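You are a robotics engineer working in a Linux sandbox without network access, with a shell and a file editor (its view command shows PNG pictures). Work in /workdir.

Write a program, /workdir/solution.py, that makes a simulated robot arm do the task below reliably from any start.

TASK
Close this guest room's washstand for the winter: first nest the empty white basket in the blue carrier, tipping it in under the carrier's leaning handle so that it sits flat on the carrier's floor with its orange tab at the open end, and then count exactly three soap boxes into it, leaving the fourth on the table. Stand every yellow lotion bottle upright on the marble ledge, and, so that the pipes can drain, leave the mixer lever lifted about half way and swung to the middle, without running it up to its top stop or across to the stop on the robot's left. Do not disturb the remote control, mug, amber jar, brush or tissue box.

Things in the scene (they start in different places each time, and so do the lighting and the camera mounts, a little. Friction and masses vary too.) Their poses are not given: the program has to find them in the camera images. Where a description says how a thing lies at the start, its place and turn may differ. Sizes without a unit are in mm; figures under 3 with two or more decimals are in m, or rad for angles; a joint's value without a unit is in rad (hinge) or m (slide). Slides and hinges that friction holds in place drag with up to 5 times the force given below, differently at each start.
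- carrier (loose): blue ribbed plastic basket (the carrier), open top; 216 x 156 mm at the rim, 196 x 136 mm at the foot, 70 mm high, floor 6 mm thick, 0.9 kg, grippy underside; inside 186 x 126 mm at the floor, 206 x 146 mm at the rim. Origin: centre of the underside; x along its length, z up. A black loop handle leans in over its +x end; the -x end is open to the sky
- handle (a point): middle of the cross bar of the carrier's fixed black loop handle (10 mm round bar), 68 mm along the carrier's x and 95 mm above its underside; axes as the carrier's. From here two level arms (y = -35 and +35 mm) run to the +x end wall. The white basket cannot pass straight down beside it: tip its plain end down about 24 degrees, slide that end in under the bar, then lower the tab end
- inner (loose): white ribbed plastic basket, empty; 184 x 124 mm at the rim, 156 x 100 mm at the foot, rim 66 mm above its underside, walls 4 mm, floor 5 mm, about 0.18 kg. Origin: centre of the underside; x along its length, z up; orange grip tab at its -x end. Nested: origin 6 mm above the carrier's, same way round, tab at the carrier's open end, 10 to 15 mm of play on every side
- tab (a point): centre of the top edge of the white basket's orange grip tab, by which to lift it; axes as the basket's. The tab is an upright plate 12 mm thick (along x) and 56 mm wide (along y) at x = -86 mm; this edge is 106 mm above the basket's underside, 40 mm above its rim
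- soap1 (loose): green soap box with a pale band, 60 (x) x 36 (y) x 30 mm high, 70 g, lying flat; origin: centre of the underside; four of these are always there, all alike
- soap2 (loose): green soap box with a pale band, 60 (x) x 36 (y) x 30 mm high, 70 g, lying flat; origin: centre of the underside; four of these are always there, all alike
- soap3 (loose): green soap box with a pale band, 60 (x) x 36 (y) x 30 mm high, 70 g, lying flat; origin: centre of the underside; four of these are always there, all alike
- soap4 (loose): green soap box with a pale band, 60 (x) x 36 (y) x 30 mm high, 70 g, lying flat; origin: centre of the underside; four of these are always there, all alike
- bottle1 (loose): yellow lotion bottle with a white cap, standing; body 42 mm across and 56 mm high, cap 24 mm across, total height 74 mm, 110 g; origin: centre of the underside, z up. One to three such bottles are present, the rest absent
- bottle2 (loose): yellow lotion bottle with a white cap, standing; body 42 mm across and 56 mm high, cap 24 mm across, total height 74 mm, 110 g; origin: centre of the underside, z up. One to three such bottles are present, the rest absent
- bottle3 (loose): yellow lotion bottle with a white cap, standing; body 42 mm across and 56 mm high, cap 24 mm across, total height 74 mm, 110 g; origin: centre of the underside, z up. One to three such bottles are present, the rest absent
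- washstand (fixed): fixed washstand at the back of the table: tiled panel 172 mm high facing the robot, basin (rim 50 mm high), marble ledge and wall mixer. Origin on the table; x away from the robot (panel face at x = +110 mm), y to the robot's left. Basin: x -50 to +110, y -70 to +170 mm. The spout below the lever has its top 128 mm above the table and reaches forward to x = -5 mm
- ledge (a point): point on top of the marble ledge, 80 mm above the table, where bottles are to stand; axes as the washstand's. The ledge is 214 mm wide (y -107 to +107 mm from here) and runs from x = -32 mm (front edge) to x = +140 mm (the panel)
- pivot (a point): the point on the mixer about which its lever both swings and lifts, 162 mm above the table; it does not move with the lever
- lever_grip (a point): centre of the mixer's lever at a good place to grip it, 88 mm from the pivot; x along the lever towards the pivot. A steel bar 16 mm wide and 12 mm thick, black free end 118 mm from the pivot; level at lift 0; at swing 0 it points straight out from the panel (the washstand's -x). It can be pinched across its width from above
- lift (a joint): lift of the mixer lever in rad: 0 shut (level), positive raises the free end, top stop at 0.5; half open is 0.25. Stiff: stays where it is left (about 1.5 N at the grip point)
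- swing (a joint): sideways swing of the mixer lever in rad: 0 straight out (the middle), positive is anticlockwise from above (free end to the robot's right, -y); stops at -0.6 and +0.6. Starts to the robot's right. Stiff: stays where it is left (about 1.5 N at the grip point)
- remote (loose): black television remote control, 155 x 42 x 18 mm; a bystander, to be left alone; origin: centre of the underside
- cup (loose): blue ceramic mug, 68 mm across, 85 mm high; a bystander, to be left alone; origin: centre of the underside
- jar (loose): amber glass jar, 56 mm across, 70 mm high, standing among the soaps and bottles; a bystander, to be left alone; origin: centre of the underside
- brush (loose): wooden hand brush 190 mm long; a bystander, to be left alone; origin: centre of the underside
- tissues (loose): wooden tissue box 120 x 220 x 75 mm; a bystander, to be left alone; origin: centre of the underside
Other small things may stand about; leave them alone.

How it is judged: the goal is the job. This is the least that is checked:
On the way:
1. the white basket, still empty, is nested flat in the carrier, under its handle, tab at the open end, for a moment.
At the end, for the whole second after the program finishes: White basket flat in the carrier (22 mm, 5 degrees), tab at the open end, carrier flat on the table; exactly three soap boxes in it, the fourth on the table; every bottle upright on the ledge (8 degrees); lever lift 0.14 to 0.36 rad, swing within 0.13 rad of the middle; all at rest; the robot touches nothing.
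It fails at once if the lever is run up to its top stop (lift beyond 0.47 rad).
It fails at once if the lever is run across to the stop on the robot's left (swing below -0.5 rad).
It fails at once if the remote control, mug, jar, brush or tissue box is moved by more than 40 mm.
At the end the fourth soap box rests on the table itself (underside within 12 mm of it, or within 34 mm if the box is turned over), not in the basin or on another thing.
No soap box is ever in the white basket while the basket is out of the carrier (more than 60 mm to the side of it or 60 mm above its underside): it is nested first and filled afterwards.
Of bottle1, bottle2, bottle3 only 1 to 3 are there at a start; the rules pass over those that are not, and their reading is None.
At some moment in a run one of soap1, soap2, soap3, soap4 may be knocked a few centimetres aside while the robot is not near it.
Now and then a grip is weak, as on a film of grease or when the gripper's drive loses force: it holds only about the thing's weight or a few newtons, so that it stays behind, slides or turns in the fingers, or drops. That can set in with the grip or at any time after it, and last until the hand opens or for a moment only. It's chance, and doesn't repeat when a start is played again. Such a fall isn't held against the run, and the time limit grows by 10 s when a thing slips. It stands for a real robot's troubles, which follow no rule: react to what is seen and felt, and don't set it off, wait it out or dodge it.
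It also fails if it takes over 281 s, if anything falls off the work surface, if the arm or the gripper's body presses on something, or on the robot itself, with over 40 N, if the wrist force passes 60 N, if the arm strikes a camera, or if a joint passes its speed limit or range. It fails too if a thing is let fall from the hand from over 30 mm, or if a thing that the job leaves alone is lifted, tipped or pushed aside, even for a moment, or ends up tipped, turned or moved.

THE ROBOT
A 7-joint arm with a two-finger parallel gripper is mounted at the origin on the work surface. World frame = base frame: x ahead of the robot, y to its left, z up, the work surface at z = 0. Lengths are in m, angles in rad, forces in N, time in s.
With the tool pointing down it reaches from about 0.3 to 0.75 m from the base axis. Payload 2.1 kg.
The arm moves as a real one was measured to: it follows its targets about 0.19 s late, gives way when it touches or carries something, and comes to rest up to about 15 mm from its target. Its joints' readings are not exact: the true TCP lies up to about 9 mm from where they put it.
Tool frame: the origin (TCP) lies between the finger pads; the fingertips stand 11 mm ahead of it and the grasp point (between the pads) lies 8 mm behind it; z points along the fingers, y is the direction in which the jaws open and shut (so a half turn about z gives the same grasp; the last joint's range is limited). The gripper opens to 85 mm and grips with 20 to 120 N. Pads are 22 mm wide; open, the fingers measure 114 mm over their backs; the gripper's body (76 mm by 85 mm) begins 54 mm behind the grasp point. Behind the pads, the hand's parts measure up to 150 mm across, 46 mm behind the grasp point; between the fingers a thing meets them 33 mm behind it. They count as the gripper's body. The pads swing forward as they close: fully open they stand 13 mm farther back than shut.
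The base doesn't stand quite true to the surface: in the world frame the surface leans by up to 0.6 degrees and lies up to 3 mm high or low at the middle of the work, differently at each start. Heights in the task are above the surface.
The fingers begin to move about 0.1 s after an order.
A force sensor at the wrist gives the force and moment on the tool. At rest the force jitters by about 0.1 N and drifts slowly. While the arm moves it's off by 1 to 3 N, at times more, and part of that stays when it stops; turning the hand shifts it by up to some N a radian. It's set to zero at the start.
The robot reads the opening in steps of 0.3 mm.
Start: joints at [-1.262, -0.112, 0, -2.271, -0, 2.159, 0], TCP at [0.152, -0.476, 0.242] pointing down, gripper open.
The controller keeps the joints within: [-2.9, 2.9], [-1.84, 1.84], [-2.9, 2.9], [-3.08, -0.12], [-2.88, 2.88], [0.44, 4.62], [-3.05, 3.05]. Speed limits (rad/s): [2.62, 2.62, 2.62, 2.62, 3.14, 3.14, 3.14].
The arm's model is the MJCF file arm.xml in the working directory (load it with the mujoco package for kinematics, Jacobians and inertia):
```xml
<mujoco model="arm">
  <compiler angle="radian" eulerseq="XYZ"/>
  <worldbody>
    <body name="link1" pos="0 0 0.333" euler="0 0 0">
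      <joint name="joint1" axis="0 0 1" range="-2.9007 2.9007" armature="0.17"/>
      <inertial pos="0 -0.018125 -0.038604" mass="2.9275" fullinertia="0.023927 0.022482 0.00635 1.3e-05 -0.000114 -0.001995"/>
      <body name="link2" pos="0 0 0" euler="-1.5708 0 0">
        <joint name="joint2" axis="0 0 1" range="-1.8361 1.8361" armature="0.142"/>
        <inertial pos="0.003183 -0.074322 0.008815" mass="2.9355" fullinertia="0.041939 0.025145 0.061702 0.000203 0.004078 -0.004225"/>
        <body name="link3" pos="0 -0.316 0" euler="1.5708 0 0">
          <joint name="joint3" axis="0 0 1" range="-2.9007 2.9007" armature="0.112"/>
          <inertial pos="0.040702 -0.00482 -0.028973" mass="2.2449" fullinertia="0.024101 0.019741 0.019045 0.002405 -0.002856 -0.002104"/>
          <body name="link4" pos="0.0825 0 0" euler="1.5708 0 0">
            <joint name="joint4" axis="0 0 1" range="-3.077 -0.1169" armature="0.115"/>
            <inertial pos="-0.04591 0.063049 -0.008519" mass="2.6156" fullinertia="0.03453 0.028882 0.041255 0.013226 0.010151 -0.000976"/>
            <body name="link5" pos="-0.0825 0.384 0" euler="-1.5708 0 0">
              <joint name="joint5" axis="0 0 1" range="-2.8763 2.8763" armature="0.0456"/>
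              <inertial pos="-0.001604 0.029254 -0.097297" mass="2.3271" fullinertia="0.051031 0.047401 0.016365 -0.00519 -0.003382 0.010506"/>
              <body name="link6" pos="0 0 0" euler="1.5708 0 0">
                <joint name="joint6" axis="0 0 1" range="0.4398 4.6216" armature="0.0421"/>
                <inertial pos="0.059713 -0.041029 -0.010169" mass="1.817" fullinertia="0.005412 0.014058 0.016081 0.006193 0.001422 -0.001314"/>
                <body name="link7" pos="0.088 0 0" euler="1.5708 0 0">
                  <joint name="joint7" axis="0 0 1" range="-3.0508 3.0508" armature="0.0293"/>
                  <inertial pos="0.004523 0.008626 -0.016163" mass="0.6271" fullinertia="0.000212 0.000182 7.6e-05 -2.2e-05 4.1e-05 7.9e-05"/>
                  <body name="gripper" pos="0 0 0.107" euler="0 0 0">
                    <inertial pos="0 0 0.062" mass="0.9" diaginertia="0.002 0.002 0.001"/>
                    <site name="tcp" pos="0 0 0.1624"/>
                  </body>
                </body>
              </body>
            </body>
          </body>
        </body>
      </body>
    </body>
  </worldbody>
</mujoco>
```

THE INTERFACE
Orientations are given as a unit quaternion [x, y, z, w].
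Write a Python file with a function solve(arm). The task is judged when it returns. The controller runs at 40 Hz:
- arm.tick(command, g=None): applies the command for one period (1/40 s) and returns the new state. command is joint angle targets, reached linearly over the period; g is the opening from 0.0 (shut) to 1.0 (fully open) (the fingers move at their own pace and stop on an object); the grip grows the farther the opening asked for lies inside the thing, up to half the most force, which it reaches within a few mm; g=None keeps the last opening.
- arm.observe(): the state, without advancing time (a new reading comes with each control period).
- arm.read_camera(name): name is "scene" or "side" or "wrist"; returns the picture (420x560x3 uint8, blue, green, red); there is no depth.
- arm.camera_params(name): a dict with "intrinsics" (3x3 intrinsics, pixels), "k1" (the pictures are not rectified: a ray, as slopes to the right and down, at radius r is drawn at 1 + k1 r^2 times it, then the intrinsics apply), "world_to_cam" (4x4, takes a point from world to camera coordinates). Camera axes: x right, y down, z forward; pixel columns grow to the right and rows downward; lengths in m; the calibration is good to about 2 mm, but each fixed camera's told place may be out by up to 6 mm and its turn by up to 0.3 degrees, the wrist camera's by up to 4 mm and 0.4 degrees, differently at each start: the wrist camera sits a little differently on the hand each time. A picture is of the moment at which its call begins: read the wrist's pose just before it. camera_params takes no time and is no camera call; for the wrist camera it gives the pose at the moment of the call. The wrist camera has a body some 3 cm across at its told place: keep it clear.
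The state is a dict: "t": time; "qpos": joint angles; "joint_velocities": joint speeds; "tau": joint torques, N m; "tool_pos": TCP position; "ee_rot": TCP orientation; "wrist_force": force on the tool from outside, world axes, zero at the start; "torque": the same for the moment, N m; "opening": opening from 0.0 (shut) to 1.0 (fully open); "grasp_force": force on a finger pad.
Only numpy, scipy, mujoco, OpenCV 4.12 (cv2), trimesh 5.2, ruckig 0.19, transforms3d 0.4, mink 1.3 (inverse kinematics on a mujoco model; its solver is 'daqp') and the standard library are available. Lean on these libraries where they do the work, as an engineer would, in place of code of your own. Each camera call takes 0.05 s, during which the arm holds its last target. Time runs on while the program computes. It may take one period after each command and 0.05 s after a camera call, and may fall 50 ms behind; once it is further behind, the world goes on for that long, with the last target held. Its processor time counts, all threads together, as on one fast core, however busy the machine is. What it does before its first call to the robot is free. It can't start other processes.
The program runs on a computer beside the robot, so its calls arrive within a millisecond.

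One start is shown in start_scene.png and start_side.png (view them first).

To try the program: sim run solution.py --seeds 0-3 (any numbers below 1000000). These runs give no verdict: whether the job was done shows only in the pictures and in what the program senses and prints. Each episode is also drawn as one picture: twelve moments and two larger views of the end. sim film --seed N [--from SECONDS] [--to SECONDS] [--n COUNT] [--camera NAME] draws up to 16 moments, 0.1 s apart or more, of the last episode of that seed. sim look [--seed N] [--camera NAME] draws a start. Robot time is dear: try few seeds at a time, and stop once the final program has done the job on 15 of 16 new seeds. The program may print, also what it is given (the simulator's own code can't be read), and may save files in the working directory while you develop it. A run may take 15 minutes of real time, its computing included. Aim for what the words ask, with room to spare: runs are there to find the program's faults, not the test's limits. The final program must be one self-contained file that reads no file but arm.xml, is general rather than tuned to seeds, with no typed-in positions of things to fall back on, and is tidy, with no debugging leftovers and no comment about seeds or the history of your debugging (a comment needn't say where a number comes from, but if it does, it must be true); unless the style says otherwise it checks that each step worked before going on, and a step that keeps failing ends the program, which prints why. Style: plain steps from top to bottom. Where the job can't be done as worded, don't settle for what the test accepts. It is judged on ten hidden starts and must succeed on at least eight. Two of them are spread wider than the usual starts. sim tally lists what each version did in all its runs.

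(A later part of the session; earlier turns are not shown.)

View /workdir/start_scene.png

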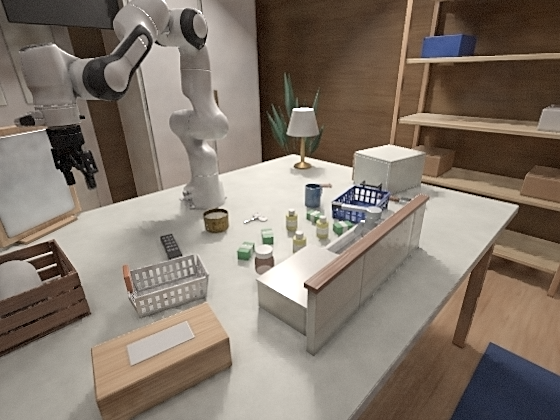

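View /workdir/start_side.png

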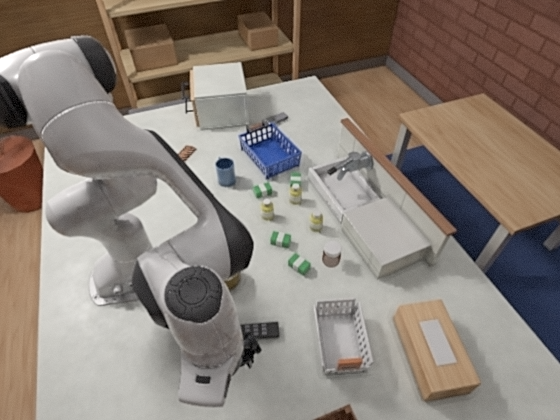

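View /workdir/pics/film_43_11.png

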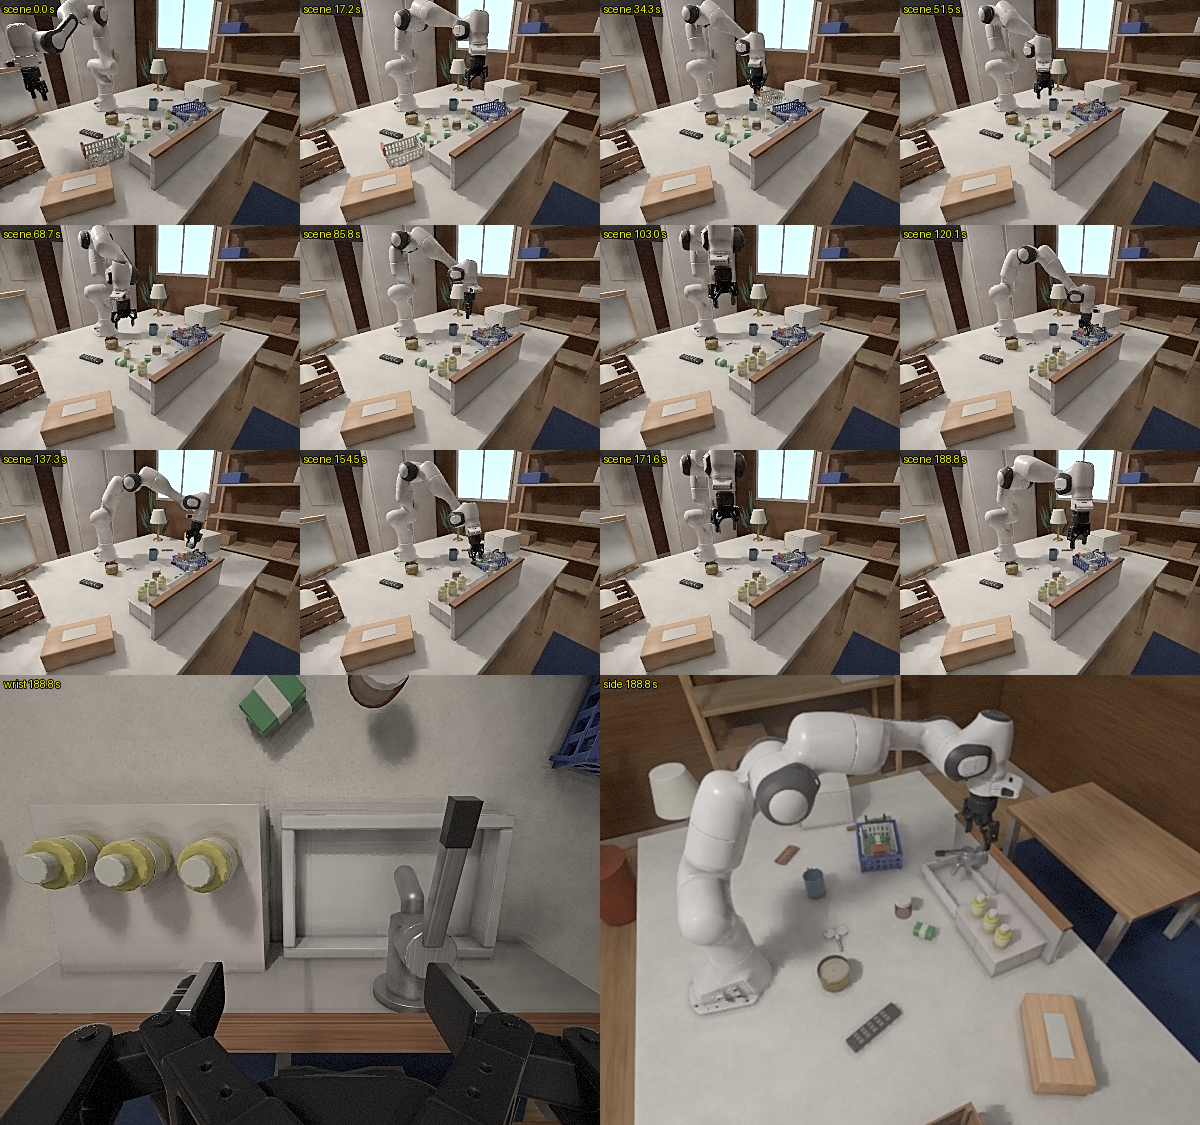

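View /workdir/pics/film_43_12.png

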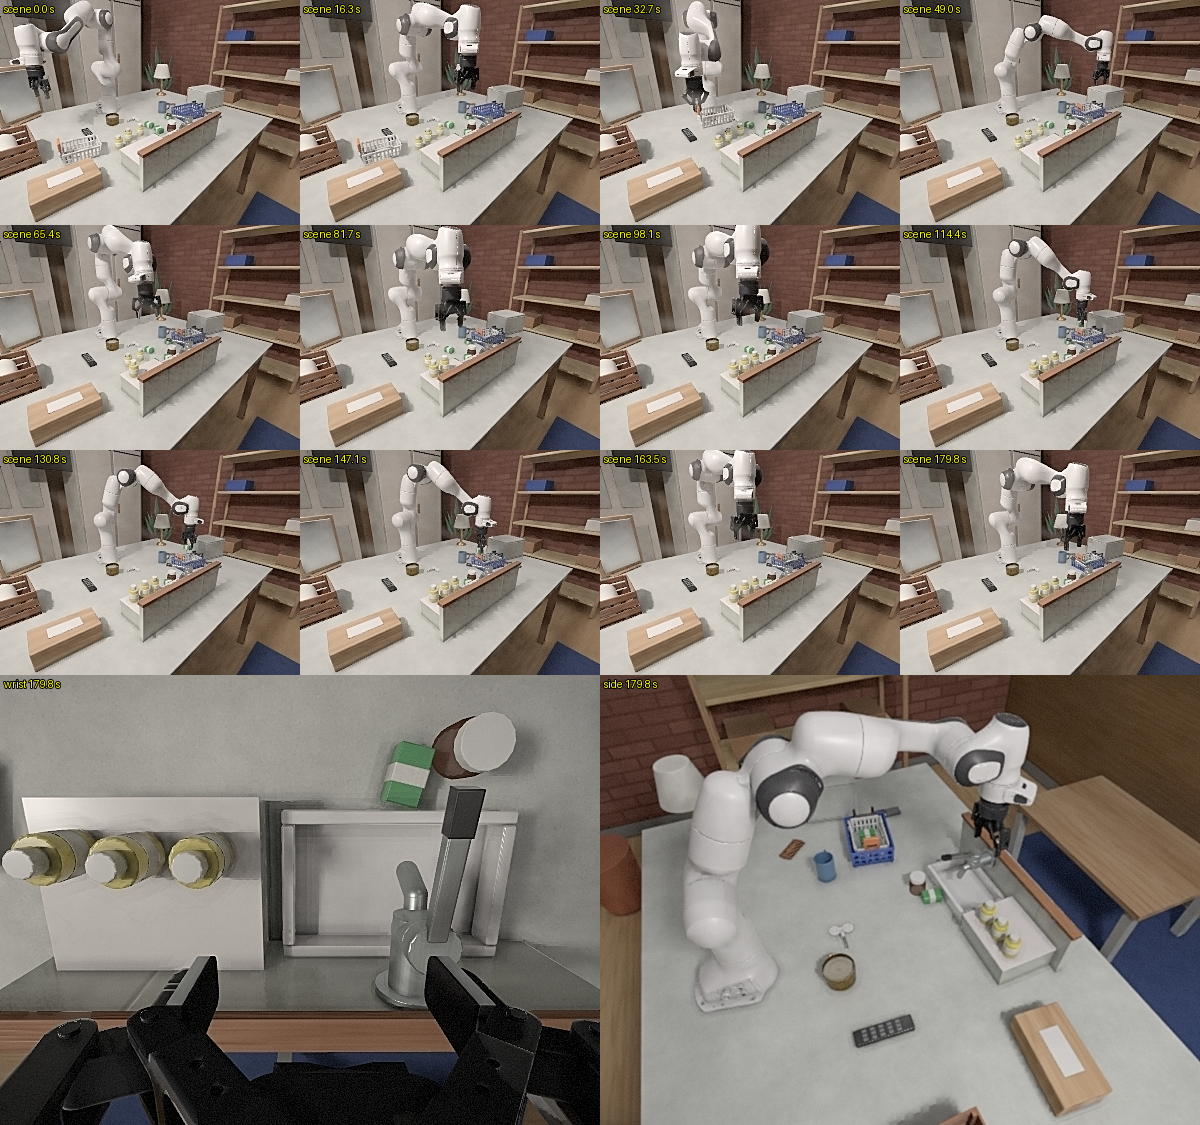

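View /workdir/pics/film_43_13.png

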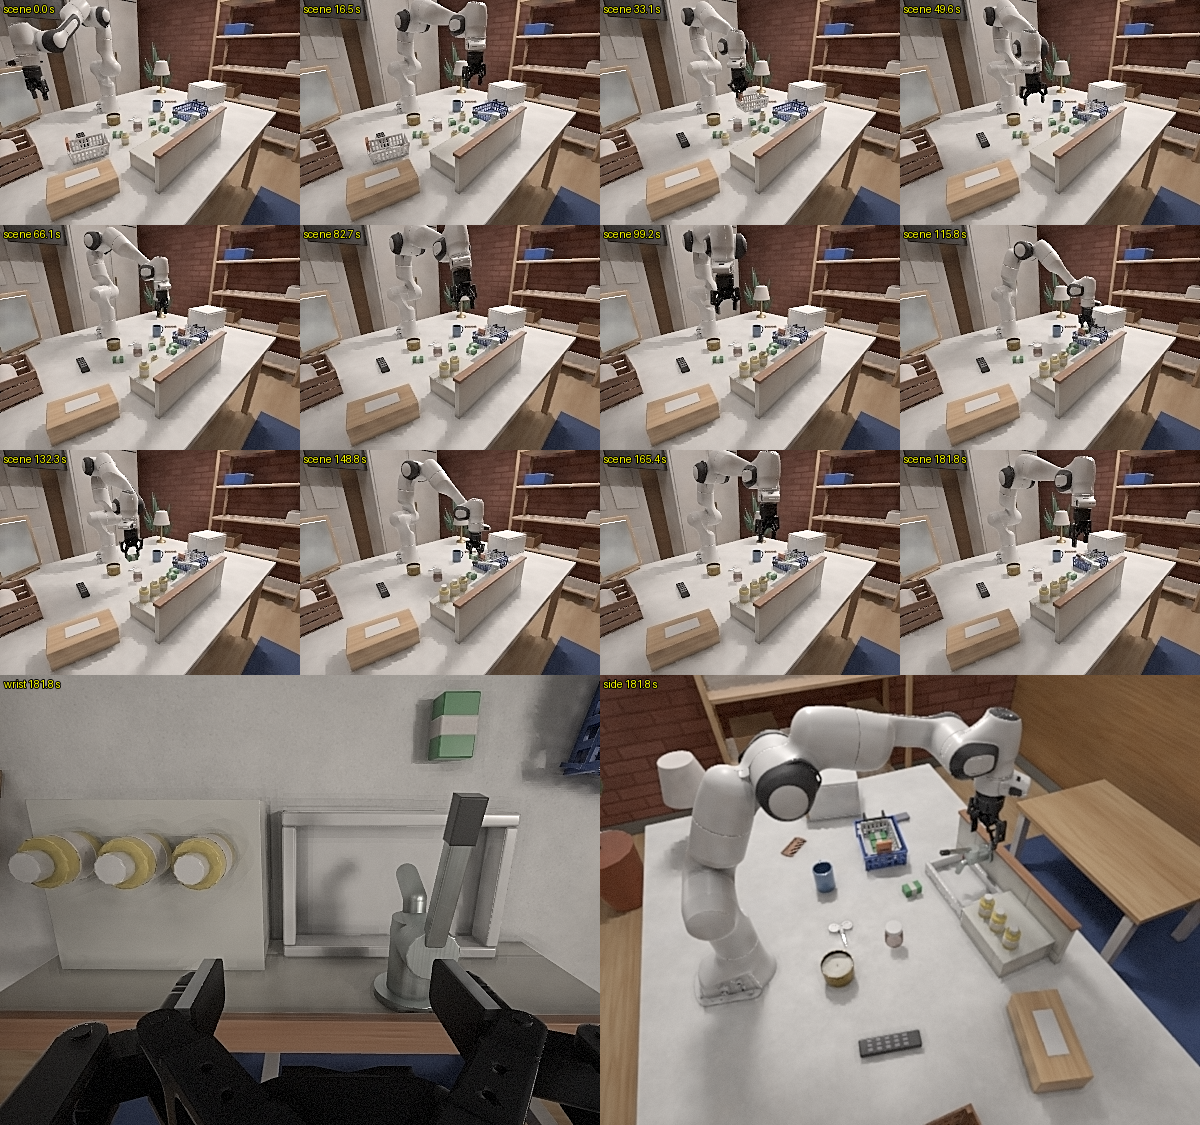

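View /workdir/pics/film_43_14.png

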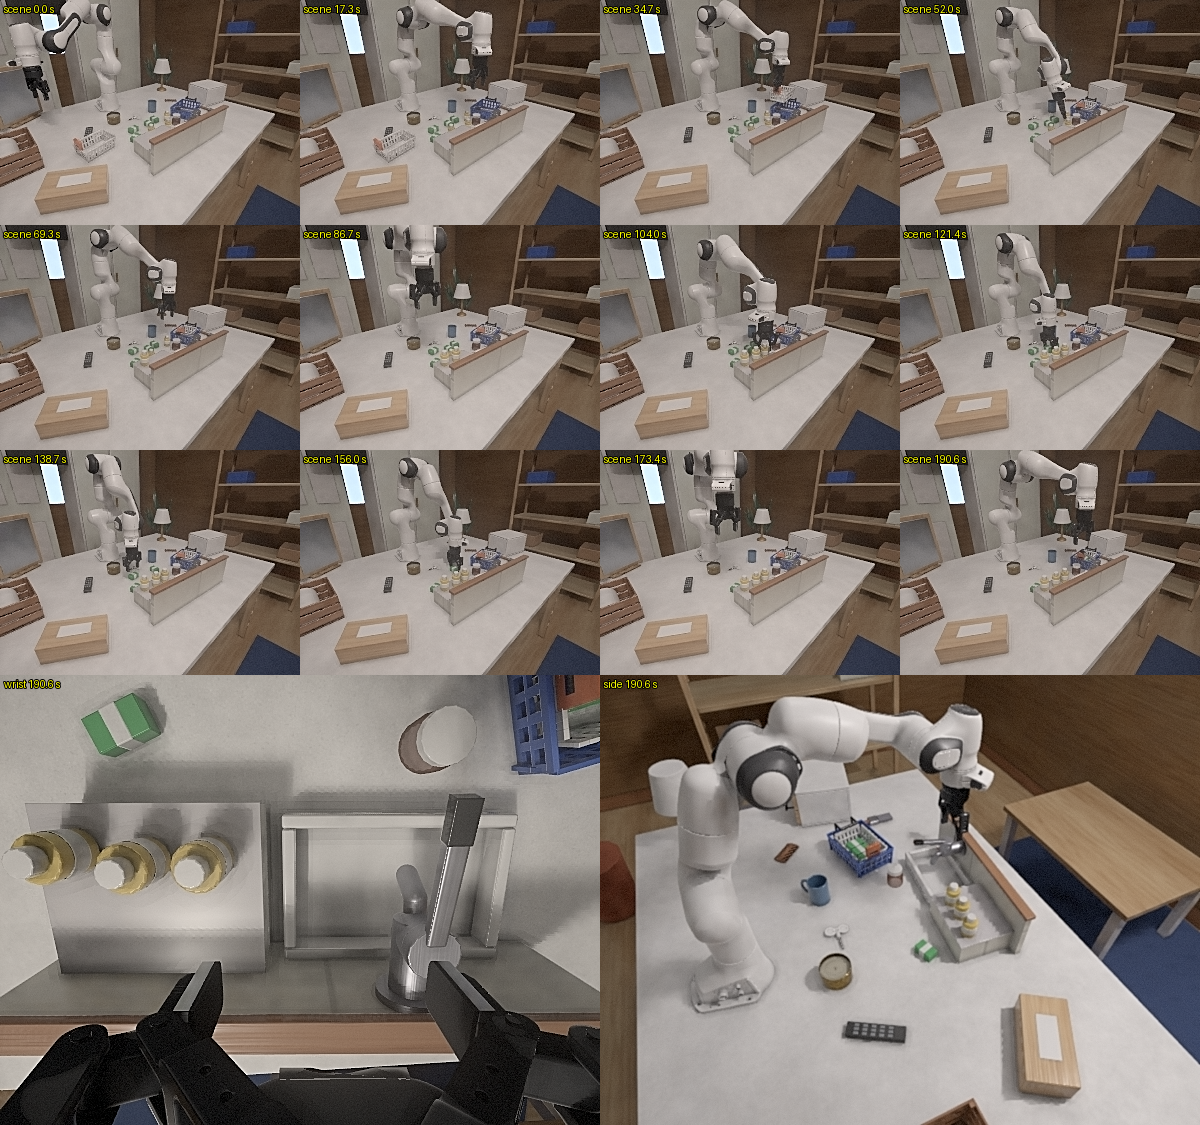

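```bash
cd /workdir && sim run solution.py --seeds 15-18
```

```text
seed 15: ran (215.49 s, 3.89 s of it while the program computed)
  peaks (forces smoothed over 0.04 s; joint_speed as a share of its limit): {'wrist_N': 12.69, 'joint_speed': 0.58}
  printed:
    Done: basket nested, 3 soap boxes in it, 3 bottle(s) on the ledge, lever at swing 0.03 and lift 0.24 rad.
seed 16: ran (27.32 s, 0.74 s of it while the program computed)
  peaks (forces smoothed over 0.04 s; joint_speed as a share of its limit): {'wrist_N': 1.83, 'joint_speed': 0.4}
  printed:
    Stopped: only 2 soap boxes were found.
seed 17: ran (162.83 s, 2.98 s of it while the program computed)
  peaks (forces smoothed over 0.04 s; joint_speed as a share of its limit): {'wrist_N': 14.81, 'joint_speed': 0.54}
  printed:
    The grip feels weak; gripping again.
    Done: basket nested, 3 soap boxes in it, 2 bottle(s) on the ledge, lever at swing 0.01 and lift 0.22 rad.
seed 18: ran (210.28 s, 5.78 s of it while the program computed)
  peaks (forces smoothed over 0.04 s; joint_speed as a share of its limit): {'wrist_N': 12.57, 'joint_speed': 0.57}
  printed:
    A soap box did not reach the basket; looking again.
    A soap box did not reach the basket; looking again.
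    A soap box did not reach the basket; looking again.
    A soap box did not reach the basket; looking again.
    A soap box did not reach the basket; looking again.
    A soap box did not reach the basket; looking again.
    Stopped: only 2 soap boxes could be put in the basket.
seed 15 drawn, picture: /workdir/pics/film_47_15.png
seed 16 drawn, picture: /workdir/pics/film_47_16.png
seed 17 drawn, picture: /workdir/pics/film_47_17.png
seed 18 drawn, picture: /workdir/pics/film_47_18.png
4 run
```

View /workdir/pics/film_47_15.png

View /workdir/pics/film_47_16.png

View /workdir/pics/film_47_17.png

View /workdir/pics/film_47_18.png

```bash
cd /workdir && cat off.py show.py; ls -t data | head -50
```

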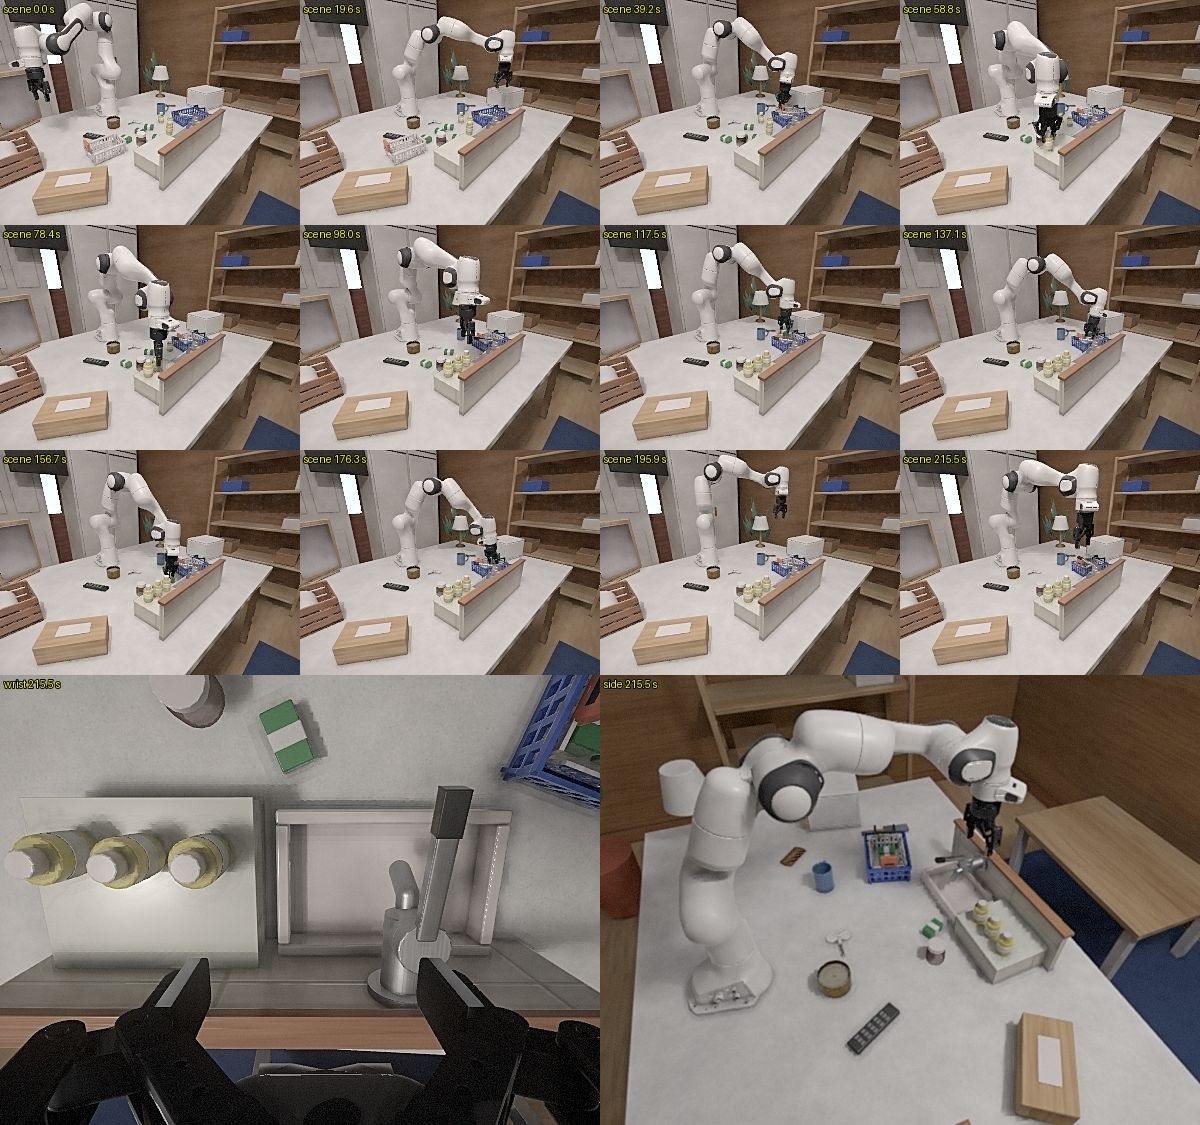

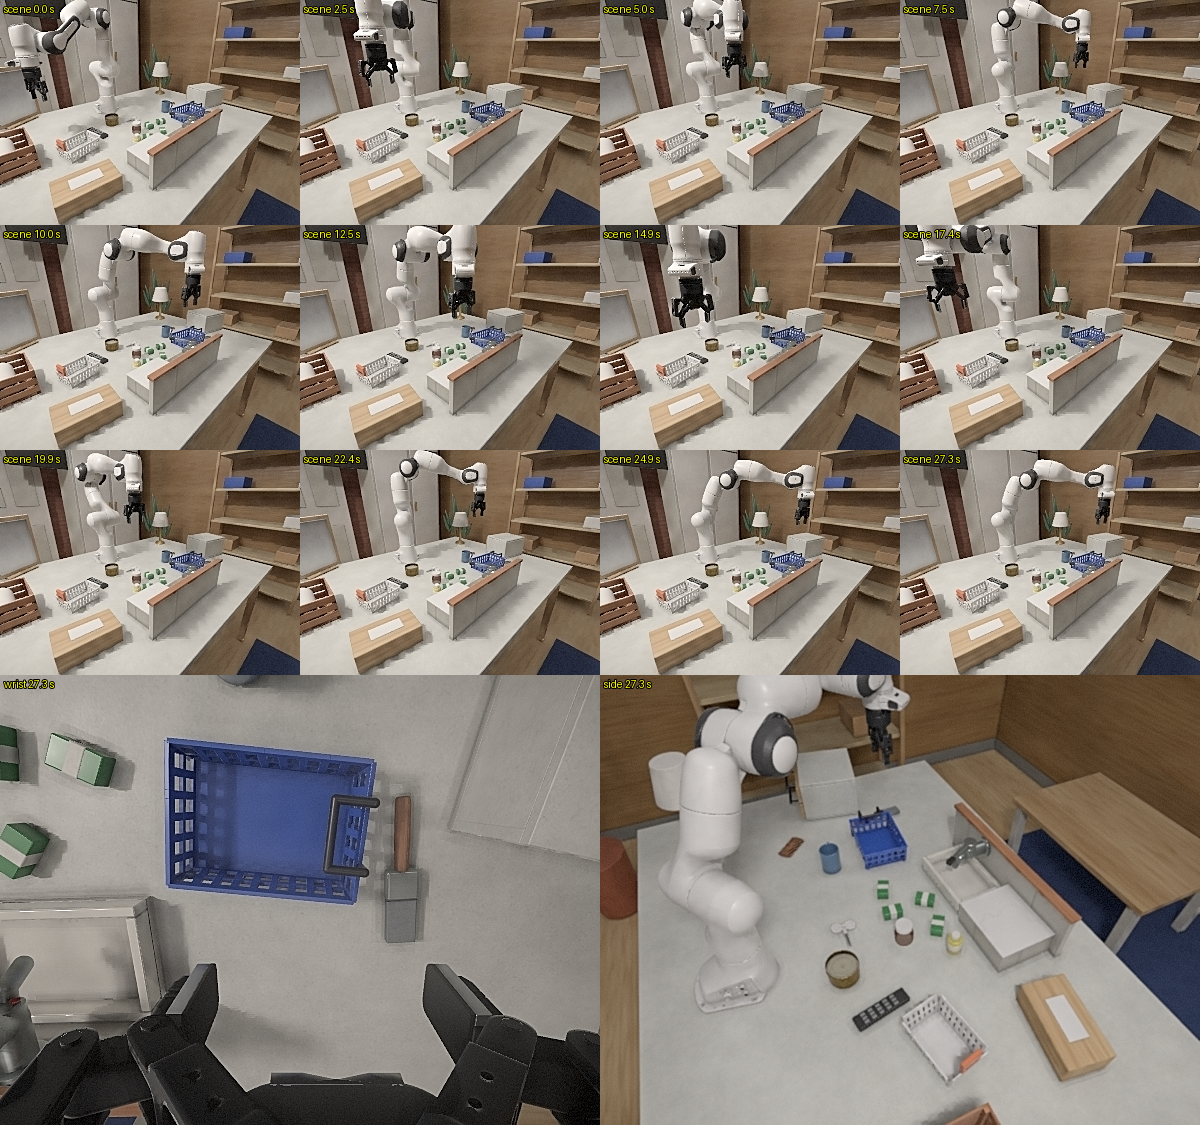

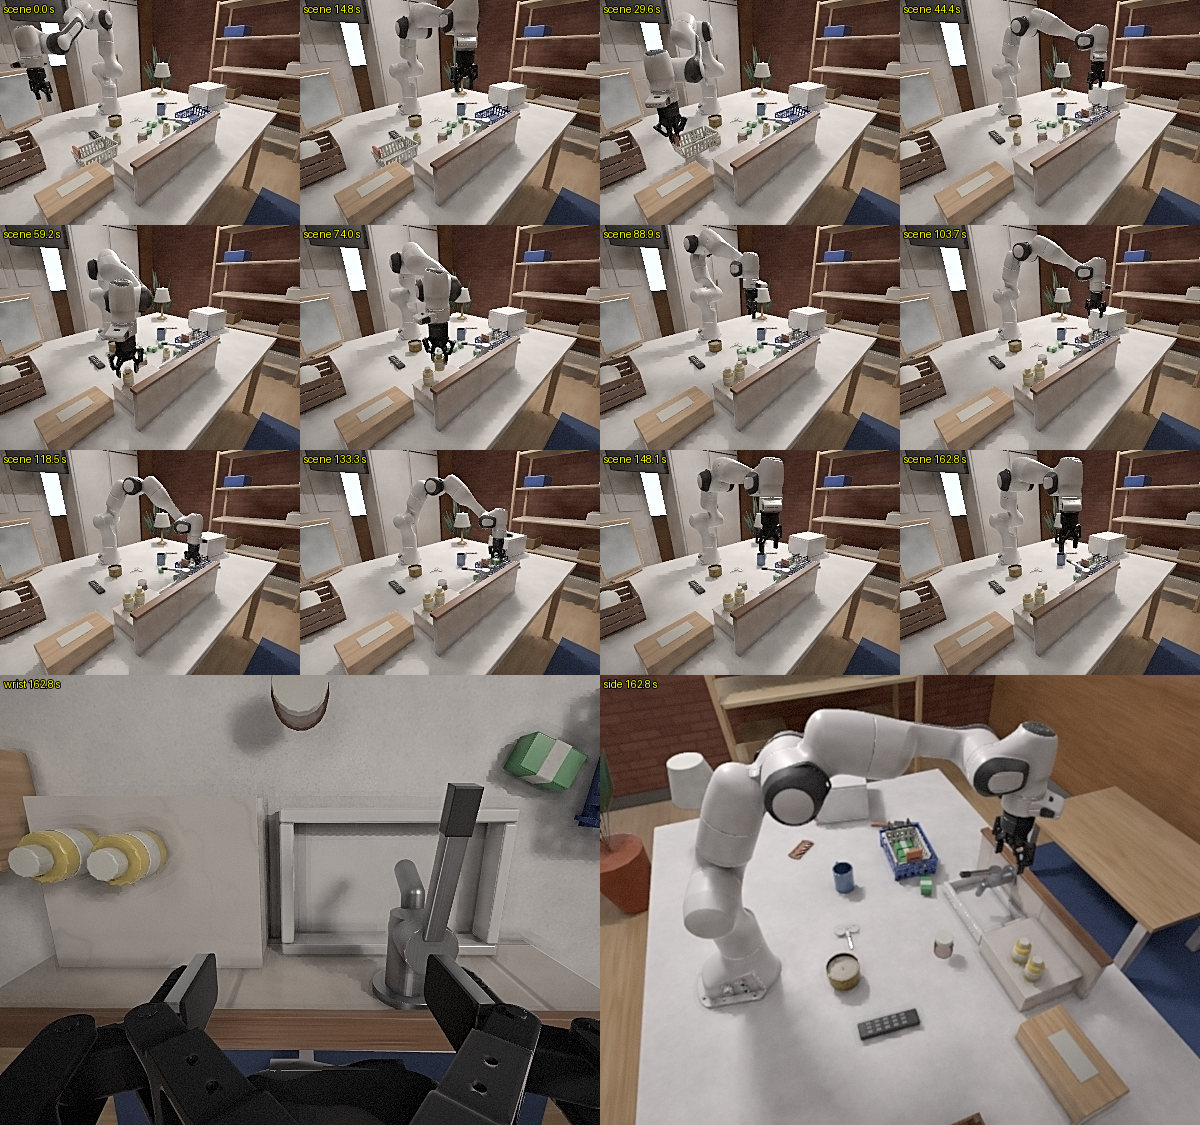

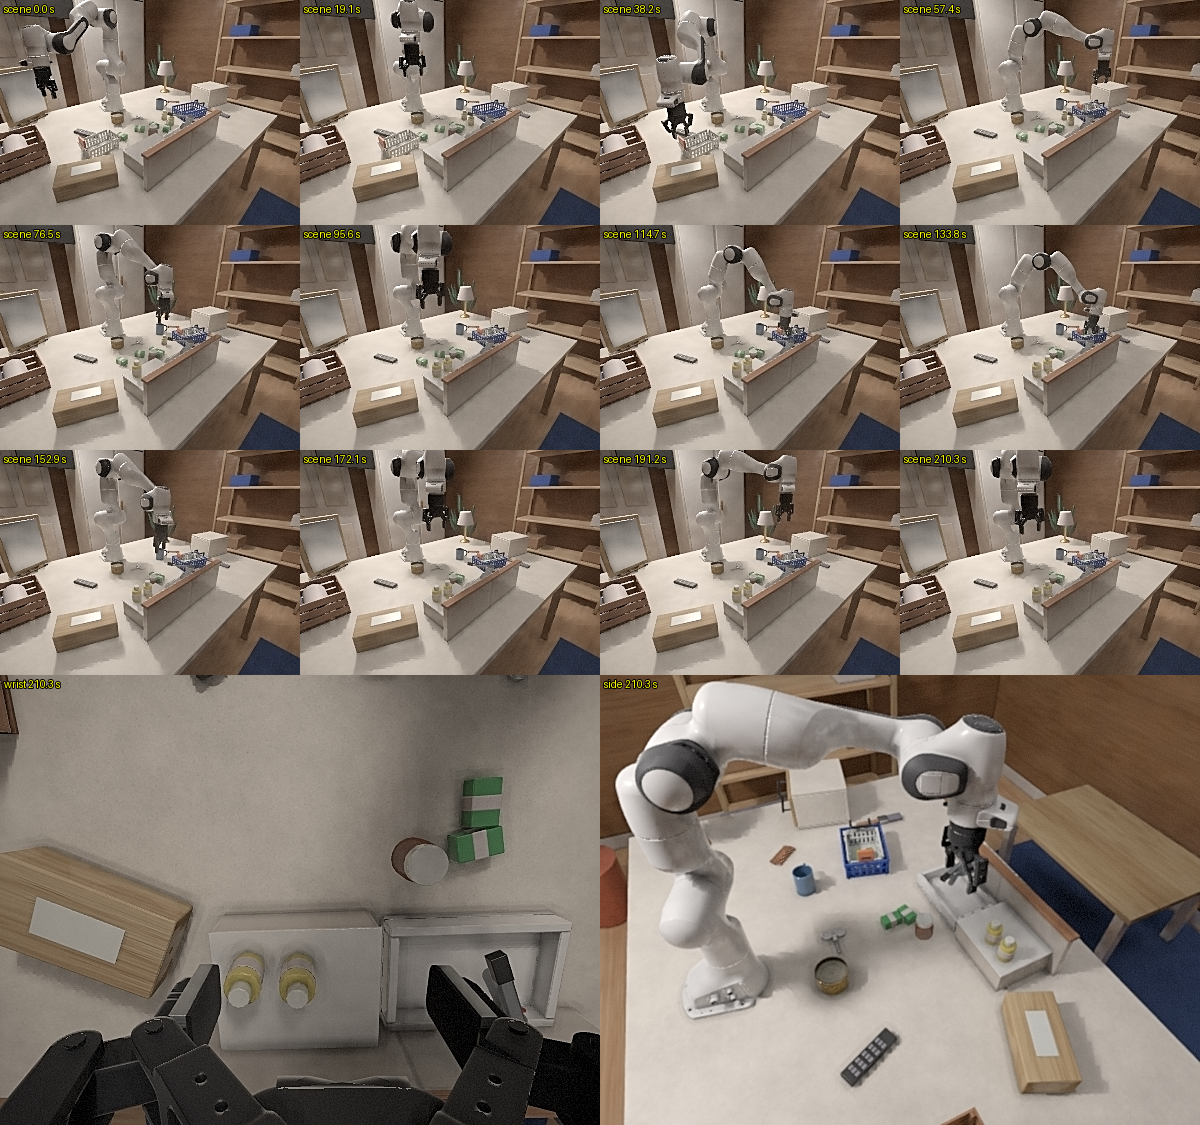

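```text
import pickle,sys,time
exec(open('solution.py').read())
np.set_printoptions(precision=1,suppress=True,linewidth=200)
def load(n):
    V,L=pickle.load(open(f'data/r{n}.pk','rb'));sh=V[-1][6]
    return [View(*v[1:6]).shift_camera(sh) for v in V],L,[v[0] for v in V]
def f(T): return np.r_[T[:3,3]*1e3,np.degrees(yaw_of(T))]
def dr(im,v,P,c,hull=False,s=1):
    u=(v.project(P)+.5)*s-.5
    if hull: cv2.polylines(im,[cv2.convexHull((u*16).astype(np.int32))],True,c,1,cv2.LINE_AA,4)
    else: cv2.polylines(im,list((u*16).astype(np.int32)),False,c,1,cv2.LINE_AA,4)
class A:
    def observe(s): return dict(qpos=np.zeros(7))
RR=Robot(A())
import pickle,sys,cv2,numpy as np
V,L=pickle.load(open(sys.argv[1],'rb'))
a=float(sys.argv[2]) if len(sys.argv)>2 else 0;b=float(sys.argv[3]) if len(sys.argv)>3 else 999
I=[cv2.putText(cv2.convertScaleAbs(v[1],alpha=1.25),f'{i} t={v[0]:.1f}',(5,20),0,.7,(0,0,255),2) for i,v in enumerate(V) if a<=v[0]<=b][:20]
I+=[0*I[0]]*(-len(I)%4);cv2.imwrite('m.png',np.vstack([np.hstack(I[i:i+4]) for i in range(0,len(I),4)]))
r16368.pk
r13451.pk
r13452.pk
r11074.pk
r11076.pk
r7581.pk
r7580.pk
r7579.pk
r5036.pk
r5037.pk
r5033.pk
r2100.pk
r2099.pk
r2101.pk
r32536.pk
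r32537.pk
r24433.pk
r24431.pk
r24432.pk
r24434.pk
r17995.pk
r17906.pk
r13189.pk
r13192.pk
r13188.pk
r13190.pk
r11405.pk
obs.pk
ctl.pk
b7.pk
b6.pk
b5.pk
b1.pk
b2.pk
b4.pk
a0.pk
a3.pk
```

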